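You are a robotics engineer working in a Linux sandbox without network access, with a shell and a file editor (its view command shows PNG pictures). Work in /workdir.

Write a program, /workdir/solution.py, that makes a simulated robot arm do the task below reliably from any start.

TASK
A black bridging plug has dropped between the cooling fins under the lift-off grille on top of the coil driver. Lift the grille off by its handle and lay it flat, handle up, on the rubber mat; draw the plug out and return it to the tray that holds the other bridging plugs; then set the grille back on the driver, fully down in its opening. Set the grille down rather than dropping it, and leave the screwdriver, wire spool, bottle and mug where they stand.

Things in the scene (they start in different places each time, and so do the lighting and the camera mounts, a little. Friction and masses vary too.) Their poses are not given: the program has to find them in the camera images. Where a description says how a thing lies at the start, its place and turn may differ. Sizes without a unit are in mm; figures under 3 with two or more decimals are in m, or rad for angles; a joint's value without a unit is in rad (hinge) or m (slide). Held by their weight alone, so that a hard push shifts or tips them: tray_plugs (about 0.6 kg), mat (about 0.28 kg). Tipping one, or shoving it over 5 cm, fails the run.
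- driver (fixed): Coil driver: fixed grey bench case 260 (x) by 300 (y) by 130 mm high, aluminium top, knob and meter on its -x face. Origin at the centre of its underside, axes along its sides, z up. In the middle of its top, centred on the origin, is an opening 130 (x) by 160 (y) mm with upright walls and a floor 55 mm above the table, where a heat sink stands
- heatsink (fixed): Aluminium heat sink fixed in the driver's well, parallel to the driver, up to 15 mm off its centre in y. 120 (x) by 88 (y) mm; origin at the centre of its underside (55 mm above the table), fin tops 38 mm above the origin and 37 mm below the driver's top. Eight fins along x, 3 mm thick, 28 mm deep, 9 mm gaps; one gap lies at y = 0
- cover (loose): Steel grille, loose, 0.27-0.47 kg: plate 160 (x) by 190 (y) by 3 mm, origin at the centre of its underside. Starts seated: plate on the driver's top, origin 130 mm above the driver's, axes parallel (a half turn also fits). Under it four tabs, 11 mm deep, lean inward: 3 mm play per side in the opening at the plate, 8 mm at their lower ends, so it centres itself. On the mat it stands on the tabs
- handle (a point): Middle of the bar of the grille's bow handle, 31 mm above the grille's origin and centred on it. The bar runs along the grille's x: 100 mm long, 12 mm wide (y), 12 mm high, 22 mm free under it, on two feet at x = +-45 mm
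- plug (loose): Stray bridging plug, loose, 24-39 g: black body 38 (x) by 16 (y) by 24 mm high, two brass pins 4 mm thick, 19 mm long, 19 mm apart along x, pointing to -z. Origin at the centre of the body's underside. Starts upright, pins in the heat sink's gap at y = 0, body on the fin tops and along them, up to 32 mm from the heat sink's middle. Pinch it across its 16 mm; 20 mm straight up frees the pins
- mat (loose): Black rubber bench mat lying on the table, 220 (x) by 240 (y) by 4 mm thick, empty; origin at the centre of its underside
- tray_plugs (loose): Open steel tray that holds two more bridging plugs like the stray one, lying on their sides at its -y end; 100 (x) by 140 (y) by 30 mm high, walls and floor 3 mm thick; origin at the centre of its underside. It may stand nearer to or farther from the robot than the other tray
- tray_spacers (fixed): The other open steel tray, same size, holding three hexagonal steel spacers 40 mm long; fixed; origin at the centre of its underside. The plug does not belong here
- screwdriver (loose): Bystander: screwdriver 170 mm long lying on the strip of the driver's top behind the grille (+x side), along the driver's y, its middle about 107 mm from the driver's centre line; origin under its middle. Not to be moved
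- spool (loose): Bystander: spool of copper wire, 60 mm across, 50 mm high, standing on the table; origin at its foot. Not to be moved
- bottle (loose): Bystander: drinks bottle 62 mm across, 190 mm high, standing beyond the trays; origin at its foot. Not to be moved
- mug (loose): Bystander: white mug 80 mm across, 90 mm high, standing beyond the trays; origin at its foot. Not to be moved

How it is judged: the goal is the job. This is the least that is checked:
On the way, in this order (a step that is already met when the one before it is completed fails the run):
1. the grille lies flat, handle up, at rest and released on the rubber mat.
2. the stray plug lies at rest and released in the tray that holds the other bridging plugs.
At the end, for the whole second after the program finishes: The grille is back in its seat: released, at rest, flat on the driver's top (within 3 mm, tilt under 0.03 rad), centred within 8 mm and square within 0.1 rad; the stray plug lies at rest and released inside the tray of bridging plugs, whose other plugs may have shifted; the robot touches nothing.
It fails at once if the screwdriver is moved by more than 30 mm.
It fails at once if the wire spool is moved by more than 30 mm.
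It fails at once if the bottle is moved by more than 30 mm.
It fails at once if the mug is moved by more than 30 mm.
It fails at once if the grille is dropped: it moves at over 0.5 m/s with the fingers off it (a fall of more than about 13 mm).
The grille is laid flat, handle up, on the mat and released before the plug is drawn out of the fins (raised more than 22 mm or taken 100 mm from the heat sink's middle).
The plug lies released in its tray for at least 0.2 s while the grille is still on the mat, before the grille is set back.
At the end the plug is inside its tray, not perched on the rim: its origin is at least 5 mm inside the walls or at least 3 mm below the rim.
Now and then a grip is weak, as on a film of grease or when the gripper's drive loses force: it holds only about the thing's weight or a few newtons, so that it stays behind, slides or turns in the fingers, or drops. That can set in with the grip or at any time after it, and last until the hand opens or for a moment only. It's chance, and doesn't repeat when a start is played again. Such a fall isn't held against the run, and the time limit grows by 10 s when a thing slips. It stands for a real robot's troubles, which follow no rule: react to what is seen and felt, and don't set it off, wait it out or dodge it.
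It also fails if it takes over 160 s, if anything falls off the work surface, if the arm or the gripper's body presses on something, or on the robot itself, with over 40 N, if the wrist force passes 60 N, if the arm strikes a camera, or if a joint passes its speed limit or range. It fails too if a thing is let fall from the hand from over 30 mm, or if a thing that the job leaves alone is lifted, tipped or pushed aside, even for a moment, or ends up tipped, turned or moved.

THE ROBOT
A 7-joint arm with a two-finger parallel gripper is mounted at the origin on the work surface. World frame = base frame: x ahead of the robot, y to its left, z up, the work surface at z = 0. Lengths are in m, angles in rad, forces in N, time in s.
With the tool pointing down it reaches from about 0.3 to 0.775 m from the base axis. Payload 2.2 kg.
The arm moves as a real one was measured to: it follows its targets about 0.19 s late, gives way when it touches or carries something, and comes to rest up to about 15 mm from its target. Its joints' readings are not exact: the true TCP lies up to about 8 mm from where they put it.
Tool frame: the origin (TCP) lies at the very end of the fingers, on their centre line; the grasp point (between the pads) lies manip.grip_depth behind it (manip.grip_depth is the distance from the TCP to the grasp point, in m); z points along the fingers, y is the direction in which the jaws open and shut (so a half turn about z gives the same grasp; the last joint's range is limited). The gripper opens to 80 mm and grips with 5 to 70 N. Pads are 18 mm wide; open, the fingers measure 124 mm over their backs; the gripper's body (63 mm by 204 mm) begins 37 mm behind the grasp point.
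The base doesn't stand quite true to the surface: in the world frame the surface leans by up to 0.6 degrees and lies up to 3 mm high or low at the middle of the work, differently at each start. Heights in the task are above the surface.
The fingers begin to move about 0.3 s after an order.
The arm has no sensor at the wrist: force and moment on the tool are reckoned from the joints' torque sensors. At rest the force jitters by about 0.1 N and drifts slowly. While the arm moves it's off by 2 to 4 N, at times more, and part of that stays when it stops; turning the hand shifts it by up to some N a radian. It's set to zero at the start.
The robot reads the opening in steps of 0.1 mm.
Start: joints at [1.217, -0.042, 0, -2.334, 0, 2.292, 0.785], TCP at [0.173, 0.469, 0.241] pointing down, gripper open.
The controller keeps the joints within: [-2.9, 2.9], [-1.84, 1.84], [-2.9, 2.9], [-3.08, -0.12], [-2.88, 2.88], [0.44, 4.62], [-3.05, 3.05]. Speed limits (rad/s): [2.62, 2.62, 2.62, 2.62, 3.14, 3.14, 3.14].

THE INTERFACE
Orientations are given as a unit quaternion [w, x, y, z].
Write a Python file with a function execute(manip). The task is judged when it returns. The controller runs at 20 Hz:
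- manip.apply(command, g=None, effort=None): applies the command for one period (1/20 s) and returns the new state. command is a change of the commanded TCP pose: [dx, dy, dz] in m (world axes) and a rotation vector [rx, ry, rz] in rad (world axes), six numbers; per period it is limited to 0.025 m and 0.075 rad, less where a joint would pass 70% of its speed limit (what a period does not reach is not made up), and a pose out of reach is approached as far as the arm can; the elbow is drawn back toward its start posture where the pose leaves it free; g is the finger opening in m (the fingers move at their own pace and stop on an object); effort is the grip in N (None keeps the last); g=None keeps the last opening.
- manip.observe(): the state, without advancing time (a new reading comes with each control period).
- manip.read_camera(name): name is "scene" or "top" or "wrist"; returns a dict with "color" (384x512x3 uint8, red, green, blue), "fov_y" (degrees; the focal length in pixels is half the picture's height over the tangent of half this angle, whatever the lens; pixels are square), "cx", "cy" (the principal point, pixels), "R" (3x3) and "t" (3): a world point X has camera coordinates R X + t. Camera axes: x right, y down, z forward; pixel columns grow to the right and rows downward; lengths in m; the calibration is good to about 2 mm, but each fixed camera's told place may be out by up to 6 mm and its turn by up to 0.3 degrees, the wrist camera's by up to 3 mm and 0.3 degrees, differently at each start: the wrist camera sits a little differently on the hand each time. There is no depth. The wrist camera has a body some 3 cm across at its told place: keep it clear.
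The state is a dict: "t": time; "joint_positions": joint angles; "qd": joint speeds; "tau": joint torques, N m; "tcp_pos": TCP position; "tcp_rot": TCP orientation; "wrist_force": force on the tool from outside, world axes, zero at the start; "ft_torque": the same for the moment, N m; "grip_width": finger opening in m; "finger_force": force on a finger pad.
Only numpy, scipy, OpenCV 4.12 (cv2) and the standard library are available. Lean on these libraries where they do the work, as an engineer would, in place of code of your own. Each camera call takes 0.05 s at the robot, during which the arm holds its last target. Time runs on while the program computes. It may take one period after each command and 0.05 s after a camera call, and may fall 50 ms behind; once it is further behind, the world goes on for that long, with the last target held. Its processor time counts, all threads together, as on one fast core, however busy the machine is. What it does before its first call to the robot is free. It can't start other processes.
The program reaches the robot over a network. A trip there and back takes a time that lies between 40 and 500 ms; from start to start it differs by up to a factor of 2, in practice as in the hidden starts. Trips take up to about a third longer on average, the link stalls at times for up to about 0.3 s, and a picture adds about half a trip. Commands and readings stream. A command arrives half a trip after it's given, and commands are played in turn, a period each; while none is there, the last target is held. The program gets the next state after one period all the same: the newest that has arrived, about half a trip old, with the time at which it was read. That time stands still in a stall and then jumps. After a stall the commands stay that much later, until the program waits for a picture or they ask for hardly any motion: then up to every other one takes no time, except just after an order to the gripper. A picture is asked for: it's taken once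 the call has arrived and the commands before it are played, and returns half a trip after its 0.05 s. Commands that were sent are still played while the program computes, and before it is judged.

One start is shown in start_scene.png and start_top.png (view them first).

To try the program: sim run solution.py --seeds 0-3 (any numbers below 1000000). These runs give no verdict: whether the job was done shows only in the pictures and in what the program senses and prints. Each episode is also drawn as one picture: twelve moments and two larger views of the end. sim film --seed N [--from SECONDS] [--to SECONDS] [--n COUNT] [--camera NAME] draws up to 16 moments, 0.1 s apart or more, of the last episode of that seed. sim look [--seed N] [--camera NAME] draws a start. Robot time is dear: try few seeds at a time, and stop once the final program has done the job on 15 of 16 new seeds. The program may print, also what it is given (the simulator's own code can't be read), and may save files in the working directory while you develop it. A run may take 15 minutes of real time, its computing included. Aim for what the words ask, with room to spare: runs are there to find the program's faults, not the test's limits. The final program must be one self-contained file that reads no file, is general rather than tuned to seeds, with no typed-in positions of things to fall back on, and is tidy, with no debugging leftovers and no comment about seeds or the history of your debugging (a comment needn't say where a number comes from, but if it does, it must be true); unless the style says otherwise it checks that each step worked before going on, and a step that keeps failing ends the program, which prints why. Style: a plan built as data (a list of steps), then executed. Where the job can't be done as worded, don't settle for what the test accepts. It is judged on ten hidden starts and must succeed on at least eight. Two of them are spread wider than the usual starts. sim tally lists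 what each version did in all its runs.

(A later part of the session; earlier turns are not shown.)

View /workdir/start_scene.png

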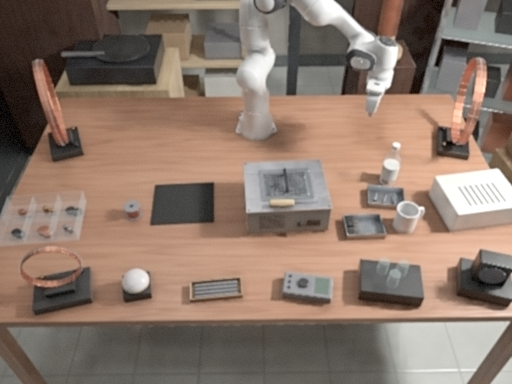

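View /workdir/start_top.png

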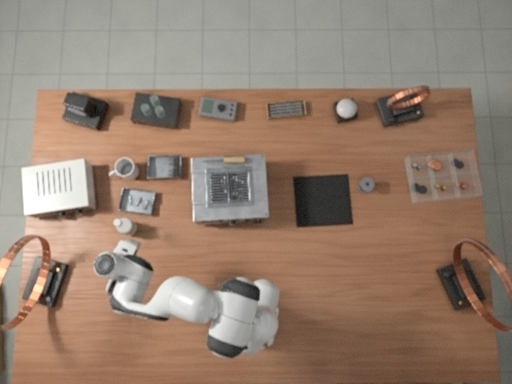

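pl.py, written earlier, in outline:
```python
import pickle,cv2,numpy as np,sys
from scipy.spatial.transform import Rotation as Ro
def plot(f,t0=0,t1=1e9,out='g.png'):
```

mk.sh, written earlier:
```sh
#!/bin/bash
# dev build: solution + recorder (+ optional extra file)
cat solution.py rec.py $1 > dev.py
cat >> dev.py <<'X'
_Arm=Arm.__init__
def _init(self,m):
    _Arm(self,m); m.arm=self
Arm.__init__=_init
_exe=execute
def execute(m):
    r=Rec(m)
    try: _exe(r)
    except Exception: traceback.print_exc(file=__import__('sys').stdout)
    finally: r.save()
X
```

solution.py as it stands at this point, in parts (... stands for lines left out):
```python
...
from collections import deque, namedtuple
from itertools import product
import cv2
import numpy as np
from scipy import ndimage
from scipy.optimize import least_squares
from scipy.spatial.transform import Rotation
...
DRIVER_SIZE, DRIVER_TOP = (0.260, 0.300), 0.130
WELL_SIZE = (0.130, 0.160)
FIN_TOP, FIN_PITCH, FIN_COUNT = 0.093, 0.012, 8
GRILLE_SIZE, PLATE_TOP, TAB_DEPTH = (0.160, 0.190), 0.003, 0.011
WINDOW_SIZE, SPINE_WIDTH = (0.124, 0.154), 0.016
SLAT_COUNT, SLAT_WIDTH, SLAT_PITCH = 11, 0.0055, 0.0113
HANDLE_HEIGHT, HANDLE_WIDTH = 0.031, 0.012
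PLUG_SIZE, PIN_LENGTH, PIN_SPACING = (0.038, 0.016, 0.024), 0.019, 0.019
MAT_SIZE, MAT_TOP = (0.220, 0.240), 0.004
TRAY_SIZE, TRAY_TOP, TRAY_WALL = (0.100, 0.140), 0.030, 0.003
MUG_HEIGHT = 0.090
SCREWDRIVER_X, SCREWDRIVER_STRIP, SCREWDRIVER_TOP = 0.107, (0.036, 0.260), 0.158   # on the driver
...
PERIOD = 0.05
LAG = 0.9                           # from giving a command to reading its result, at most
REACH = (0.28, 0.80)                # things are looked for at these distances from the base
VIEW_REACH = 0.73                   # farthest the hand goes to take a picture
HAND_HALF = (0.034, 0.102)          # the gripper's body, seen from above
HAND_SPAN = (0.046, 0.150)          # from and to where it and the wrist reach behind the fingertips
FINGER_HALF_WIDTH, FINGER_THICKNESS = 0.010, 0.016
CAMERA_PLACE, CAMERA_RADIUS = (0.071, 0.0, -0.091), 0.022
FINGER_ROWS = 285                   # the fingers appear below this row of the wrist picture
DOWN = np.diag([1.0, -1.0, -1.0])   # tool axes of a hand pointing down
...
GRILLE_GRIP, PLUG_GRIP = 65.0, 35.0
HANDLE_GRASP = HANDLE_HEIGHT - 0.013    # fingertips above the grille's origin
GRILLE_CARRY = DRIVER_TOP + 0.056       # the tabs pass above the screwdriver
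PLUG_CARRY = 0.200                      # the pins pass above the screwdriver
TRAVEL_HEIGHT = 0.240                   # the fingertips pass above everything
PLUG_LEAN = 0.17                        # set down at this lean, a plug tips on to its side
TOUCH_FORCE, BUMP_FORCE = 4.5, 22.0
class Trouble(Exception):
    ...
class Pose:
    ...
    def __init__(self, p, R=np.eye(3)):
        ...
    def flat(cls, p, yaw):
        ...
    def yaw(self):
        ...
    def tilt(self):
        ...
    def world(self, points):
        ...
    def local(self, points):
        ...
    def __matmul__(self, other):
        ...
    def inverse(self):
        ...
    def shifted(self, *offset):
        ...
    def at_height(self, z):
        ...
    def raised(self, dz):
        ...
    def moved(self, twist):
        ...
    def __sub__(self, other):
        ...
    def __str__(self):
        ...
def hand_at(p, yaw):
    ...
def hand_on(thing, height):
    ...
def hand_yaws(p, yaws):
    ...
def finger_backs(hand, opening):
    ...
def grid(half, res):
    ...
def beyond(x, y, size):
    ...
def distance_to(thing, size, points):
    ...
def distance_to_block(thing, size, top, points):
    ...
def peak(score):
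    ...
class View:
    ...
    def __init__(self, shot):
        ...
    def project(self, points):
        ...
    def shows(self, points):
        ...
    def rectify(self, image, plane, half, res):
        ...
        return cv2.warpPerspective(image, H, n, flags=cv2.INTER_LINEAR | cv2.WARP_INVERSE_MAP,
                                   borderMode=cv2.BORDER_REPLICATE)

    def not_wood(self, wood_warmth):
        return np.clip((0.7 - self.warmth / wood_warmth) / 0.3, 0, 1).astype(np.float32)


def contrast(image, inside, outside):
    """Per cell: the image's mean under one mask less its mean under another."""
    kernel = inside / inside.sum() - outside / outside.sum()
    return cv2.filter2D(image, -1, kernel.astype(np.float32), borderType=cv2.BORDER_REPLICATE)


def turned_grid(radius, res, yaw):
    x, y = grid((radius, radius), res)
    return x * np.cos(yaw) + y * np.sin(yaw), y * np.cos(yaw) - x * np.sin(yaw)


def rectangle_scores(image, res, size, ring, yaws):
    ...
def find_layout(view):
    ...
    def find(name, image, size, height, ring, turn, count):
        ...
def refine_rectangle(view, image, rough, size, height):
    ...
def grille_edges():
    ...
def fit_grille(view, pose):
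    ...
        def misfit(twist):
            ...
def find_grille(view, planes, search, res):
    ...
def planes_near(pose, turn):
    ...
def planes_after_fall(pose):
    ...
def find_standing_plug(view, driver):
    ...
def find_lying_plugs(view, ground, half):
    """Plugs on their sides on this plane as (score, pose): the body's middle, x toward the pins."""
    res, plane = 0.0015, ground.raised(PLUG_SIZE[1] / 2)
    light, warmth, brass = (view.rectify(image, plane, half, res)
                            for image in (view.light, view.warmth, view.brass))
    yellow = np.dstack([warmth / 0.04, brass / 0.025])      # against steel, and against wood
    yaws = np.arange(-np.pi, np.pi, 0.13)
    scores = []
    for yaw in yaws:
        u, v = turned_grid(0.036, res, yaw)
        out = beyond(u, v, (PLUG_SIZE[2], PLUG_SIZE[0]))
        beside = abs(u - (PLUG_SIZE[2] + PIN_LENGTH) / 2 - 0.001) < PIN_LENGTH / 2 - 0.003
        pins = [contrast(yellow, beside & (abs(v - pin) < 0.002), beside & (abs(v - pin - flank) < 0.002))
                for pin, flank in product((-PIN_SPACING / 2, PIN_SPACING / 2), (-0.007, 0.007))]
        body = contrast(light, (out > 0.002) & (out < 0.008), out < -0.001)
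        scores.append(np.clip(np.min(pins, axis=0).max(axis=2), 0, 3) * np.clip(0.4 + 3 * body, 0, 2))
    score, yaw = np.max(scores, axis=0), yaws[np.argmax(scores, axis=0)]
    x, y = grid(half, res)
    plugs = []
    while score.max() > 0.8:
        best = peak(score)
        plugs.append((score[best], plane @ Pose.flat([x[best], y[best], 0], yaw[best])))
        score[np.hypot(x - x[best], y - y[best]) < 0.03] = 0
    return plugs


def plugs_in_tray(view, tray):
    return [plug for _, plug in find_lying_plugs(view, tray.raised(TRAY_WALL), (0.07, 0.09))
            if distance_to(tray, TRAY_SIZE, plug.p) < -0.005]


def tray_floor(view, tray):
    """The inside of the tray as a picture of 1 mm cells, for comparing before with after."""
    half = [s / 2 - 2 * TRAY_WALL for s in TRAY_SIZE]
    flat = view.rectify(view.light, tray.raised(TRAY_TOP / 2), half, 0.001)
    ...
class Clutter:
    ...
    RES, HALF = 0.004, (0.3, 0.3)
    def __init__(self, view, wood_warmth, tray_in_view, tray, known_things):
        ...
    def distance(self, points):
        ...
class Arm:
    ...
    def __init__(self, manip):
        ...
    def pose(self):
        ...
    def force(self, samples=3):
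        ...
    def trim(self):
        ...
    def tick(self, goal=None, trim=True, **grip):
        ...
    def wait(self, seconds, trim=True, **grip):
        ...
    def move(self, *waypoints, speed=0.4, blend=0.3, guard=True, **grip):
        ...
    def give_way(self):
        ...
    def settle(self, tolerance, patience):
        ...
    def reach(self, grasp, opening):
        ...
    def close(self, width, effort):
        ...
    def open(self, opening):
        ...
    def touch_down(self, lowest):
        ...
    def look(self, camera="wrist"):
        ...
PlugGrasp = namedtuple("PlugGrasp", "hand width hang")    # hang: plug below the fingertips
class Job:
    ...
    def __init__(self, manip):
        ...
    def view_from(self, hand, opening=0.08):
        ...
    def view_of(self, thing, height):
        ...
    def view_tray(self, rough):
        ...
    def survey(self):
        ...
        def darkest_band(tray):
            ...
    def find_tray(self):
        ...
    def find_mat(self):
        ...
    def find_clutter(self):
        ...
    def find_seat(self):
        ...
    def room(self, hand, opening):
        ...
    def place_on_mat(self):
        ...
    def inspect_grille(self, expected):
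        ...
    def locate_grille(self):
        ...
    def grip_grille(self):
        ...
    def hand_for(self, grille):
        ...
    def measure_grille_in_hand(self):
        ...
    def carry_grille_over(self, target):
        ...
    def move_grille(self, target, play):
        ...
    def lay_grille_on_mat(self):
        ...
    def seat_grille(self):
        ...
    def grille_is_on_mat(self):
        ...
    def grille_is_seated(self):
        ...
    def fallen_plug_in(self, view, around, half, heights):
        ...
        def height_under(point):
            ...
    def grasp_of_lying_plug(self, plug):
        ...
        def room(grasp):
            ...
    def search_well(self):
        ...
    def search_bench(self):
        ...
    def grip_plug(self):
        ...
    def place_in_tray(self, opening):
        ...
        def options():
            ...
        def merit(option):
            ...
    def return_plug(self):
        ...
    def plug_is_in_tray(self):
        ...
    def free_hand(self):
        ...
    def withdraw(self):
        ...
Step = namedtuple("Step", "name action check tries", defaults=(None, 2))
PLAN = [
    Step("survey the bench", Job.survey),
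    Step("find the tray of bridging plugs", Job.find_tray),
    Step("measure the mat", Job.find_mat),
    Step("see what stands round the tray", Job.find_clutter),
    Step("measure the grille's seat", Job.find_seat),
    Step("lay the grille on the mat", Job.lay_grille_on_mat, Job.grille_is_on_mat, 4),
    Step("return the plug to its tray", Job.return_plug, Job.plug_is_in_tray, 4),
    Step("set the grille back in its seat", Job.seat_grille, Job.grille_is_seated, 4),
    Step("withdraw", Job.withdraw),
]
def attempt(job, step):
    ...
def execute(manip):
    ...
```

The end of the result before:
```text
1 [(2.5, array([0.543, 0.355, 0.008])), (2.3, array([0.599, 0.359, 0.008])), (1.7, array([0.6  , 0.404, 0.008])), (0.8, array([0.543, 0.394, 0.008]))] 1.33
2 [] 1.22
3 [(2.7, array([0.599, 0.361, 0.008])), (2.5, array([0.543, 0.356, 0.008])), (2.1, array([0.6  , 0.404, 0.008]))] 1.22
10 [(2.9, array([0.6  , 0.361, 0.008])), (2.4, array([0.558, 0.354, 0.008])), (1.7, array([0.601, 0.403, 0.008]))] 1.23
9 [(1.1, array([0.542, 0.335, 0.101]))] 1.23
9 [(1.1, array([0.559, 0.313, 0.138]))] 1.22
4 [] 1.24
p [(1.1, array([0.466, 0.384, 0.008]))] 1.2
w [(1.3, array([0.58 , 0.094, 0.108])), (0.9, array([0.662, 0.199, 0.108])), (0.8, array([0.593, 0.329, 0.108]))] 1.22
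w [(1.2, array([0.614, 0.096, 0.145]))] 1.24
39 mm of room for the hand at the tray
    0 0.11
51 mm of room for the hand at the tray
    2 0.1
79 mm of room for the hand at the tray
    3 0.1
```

```bash
cd /workdir; cat > ed.py <<'E'
class Ed:
    def __enter__(s): s.s=open('solution.py').read(); return s
    def __exit__(s,t,*a):
        if t is None: open('solution.py','w').write(s.s)
    def rep(s,a,b):
        assert s.s.count(a)==1,(s.s.count(a),a); s.s=s.s.replace(a,b)
    def between(s,a,b,new):
        i=s.s.index(a);j=s.s.index(b,i);s.s=s.s[:i]+new+s.s[j:]
E
python3 - <<'E'
from ed import Ed
with Ed() as e:
    e.between("def contrast(","def turned_grid",'''def filtered(image, kernel):
    return cv2.filter2D(image, -1, kernel.astype(np.float32), borderType=cv2.BORDER_REPLICATE)


def contrast(image, inside, outside):
    """Per cell: the image's mean under one mask less its mean under another."""
    return filtered(image, inside / inside.sum() - outside / outside.sum())


''')
    e.between("    yaws = np.arange(-np.pi, np.pi, 0.13)","def plugs_in_tray",'''    yaws = np.arange(-np.pi, np.pi, 0.13)
    to_pins = (PLUG_SIZE[2] + PIN_LENGTH) / 2 + 0.001
    scores = []
    for yaw in yaws:
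        # Each cell stands for the point between the two pins.
        u, v = turned_grid(0.015, res, yaw)

        def strip(across):
            return (abs(u) < PIN_LENGTH / 2 - 0.003) & (abs(v - across) < 0.002)

        pins = np.min([contrast(yellow, strip(pin), strip(pin + flank)) for pin, flank
                       in product((-PIN_SPACING / 2, PIN_SPACING / 2), (-0.007, 0.007))], axis=0)
        on_pins = strip(-PIN_SPACING / 2) | strip(PIN_SPACING / 2)
        warm = filtered(warmth, on_pins / on_pins.sum()) > 0.08
        u, v = turned_grid(0.045, res, yaw)
        out = beyond(u + to_pins, v, (PLUG_SIZE[2], PLUG_SIZE[0]))
        body = contrast(light, (out > 0.002) & (out < 0.008), out < -0.001)
        scores.append(warm * np.clip(pins.max(axis=2), 0, 3) * np.clip(0.4 + 3 * body, 0, 3))
    score, yaw = np.max(scores, axis=0), yaws[np.argmax(scores, axis=0)]
    x, y = grid(half, res)
    plugs = []
    while score.max() > 0.8:
        best = peak(score)
        plugs.append((score[best], (plane @ Pose.flat([x[best], y[best], 0], yaw[best])).shifted(-to_pins, 0, 0)))
        score[np.hypot(x - x[best], y - y[best]) < 0.025] = 0
    return plugs


''')
E
python3 t3.py > o.txt; head -10 o.txt; grep -v '^ ' o.txt | tail -n +11 | awk '{printf "%s ",$1}'
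```

View /workdir/m.png

```text
1 [(2.3, array([0.543, 0.354, 0.008])), (2.0, array([0.602, 0.35 , 0.008]))] 1.18
2 [] 1.2
3 [(2.3, array([0.599, 0.361, 0.008])), (2.1, array([0.557, 0.354, 0.008]))] 1.16
10 [(2.5, array([0.602, 0.362, 0.008])), (2.3, array([0.544, 0.358, 0.008]))] 1.18
9 [(1.0, array([0.544, 0.338, 0.101]))] 1.17
9 [(1.5, array([0.558, 0.313, 0.138]))] 1.19
4 [] 1.14
p [(1.8, array([0.469, 0.383, 0.008]))] 1.18
w [(1.0, array([0.592, 0.317, 0.108]))] 1.15
w [] 1.17
39 51 79 30 60 59 33 73 34 38 34 32 39 66 57 40 35 37 31 55 53 84 33 50 38 63 31 63 60 39 50 64 61 64 55
```

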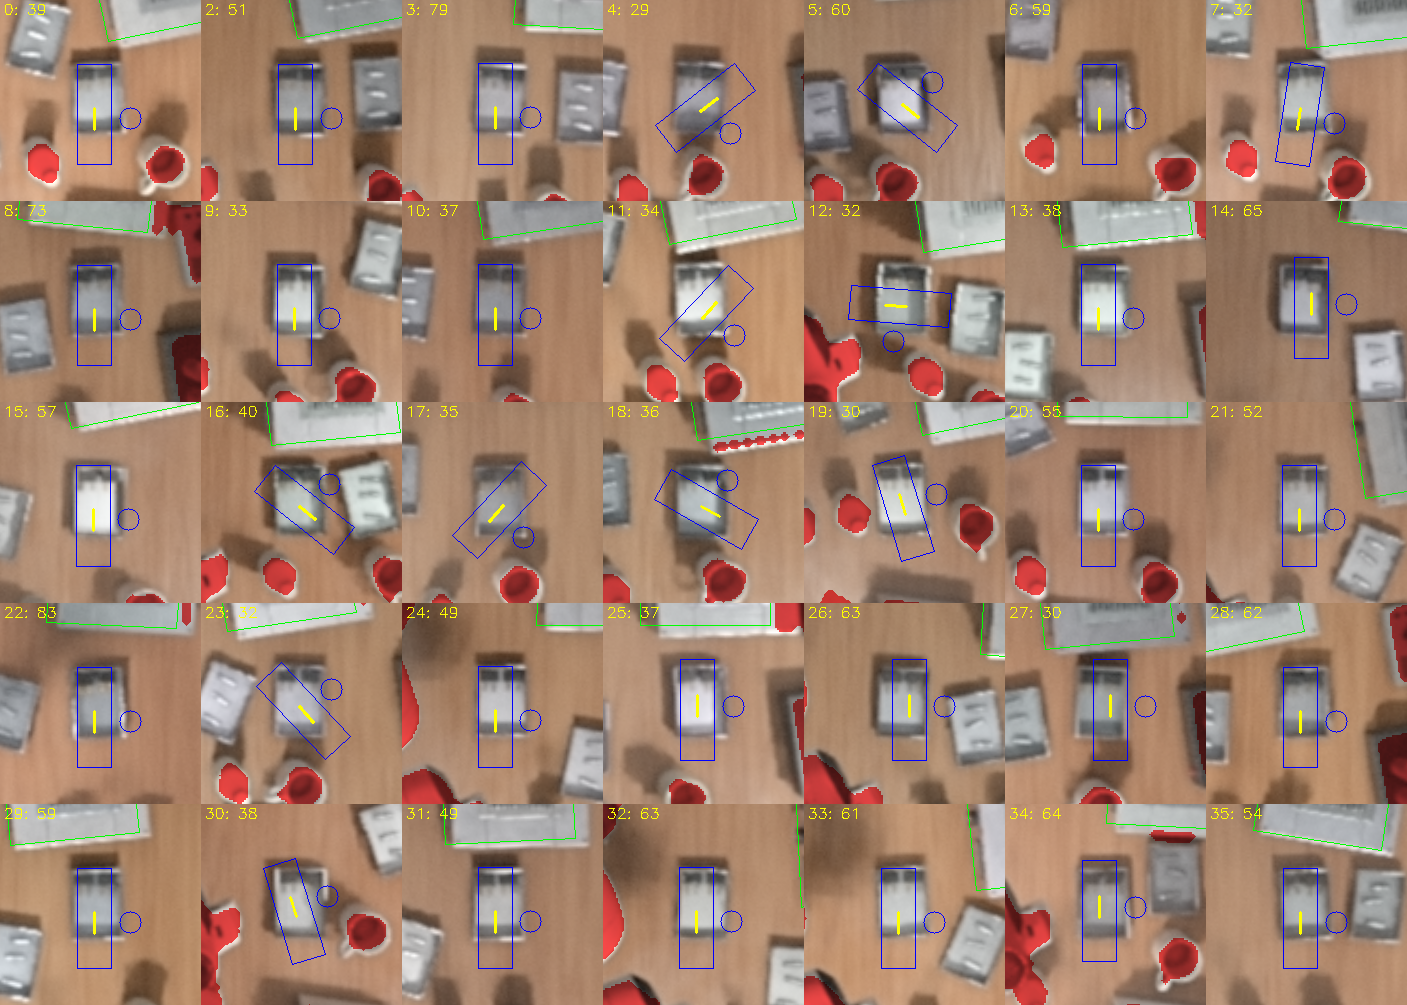

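```bash
cd /workdir; ./mk.sh; sim run dev.py --seeds 11,12,18 2>&1 || true; sim tally | tail -3
```

```text
seed 11: ran (106.86 s, 1.16 s of it while the program computed)
  peaks (forces smoothed over 0.04 s; joint_speed as a share of its limit): {'wrist_N': 12.89, 'joint_speed': 0.32}
  printed:
      0.9 s  survey the bench: done
      4.1 s  find the tray of bridging plugs: done
      8.8 s  measure the mat: done
     10.2 s  see what stands round the tray: done
    driver at [ 0.579  0.141 -0.001], turned -0.17, tilted 0.00
    mat at [ 0.377 -0.332 -0.001], turned 0.03, tilted 0.00
    tray at [ 0.545  0.426 -0.001], turned -0.02, tilted 0.00
     13.4 s  measure the grille's seat: done
    grille at [0.578 0.14  0.129], turned -0.17, tilted 0.03
     26.2 s  lay the grille on the mat: it slipped out of the fingers
    grille at [ 0.379 -0.343  0.014], turned 0.03, tilted 0.03
     49.4 s  lay the grille on the mat: done
    plug standing at [0.558 0.158 0.104], turned -0.17, tilted 0.00
    31 mm of room for the hand at the tray
     75.9 s  return the plug to its tray: done
    grille at [ 0.379 -0.343  0.014], turned 0.03, tilted 0.03
    grille at [0.581 0.138 0.129], turned -0.17, tilted 0.04
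    104.6 s  set the grille back in its seat: done
    104.8 s  withdraw: done
    data/run004.pkl
seed 12: ran (97.04 s, 1.07 s of it while the program computed)
  peaks (forces smoothed over 0.04 s; joint_speed as a share of its limit): {'wrist_N': 10.39, 'joint_speed': 0.37}
  printed:
      0.8 s  survey the bench: done
      3.9 s  find the tray of bridging plugs: done
      8.2 s  measure the mat: done
      9.2 s  see what stands round the tray: done
    driver at [0.544 0.141 0.005], turned -0.11, tilted 0.00
    mat at [ 0.59  -0.342  0.005], turned 0.13, tilted 0.00
    tray at [0.393 0.408 0.005], turned 0.05, tilted 0.00
     12.1 s  measure the grille's seat: done
    grille at [0.545 0.14  0.136], turned -0.11, tilted 0.03
     22.8 s  lay the grille on the mat: it slipped out of the fingers
    grille at [ 0.592 -0.35   0.023], turned 0.12, tilted 0.03
     43.8 s  lay the grille on the mat: done
    plug standing at [0.52  0.137 0.11 ], turned -0.11, tilted 0.00
    32 mm of room for the hand at the tray
     68.2 s  return the plug to its tray: done
    grille at [ 0.592 -0.35   0.024], turned 0.12, tilted 0.03
    grille at [0.547 0.14  0.136], turned -0.12, tilted 0.04
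     95.1 s  set the grille back in its seat: done
     95.3 s  withdraw: done
    data/run003.pkl
seed 18: ran (98.91 s, 1.52 s of it while the program computed)
  peaks (forces smoothed over 0.04 s; joint_speed as a share of its limit): {'wrist_N': 9.34, 'joint_speed': 0.31}
  printed:
      0.8 s  survey the bench: done
      4.2 s  find the tray of bridging plugs: done
      8.3 s  measure the mat: done
      9.3 s  see what stands round the tray: done
    driver at [0.635 0.111 0.009], turned -0.15, tilted 0.00
    mat at [ 0.553 -0.308  0.009], turned 0.08, tilted 0.00
    tray at [0.534 0.392 0.009], turned 0.04, tilted 0.00
     12.0 s  measure the grille's seat: done
    grille at [ 0.554 -0.318  0.021], turned 0.08, tilted 0.03
     33.2 s  lay the grille on the mat: done
    plug standing at [0.606 0.154 0.114], turned -0.15, tilted 0.00
     46.0 s  return the plug to its tray: the fingers closed to 0.4 mm
    plug standing at [0.641 0.112 0.114], turned -0.15, tilted 0.00
    34 mm of room for the hand at the tray
     71.1 s  return the plug to its tray: done
    grille at [ 0.554 -0.317  0.022], turned 0.09, tilted 0.03
    grille at [0.638 0.11  0.139], turned -0.15, tilted 0.03
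     96.9 s  set the grille back in its seat: done
     97.1 s  withdraw: done
    data/run002.pkl
seed 11 drawn, picture: /workdir/pics/film_6_11.png
seed 12 drawn, picture: /workdir/pics/film_6_12.png
seed 18 drawn, picture: /workdir/pics/film_6_18.png
3 run
version 3, dev.py: 1 runs, on seeds 1; peak wrist force 14 N, highest fall 0 mm, largest shift of a thing to be left alone 0 mm
version 4, dev.py: 3 runs, on seeds 11-12,18; peak wrist force 13 N, highest fall 2 mm, largest shift of a thing to be left alone 0 mm
The program as it stands hasn't run.
```

```bash
cd /workdir; python3 -c "
from pl import *
mont('data/run002.pkl',1,4,'m.png'); plot('data/run004.pkl',13,50,'g.png'); plot('data/run003.pkl',12,45,'g2.png')"
```

View /workdir/m.png

View /workdir/g.png

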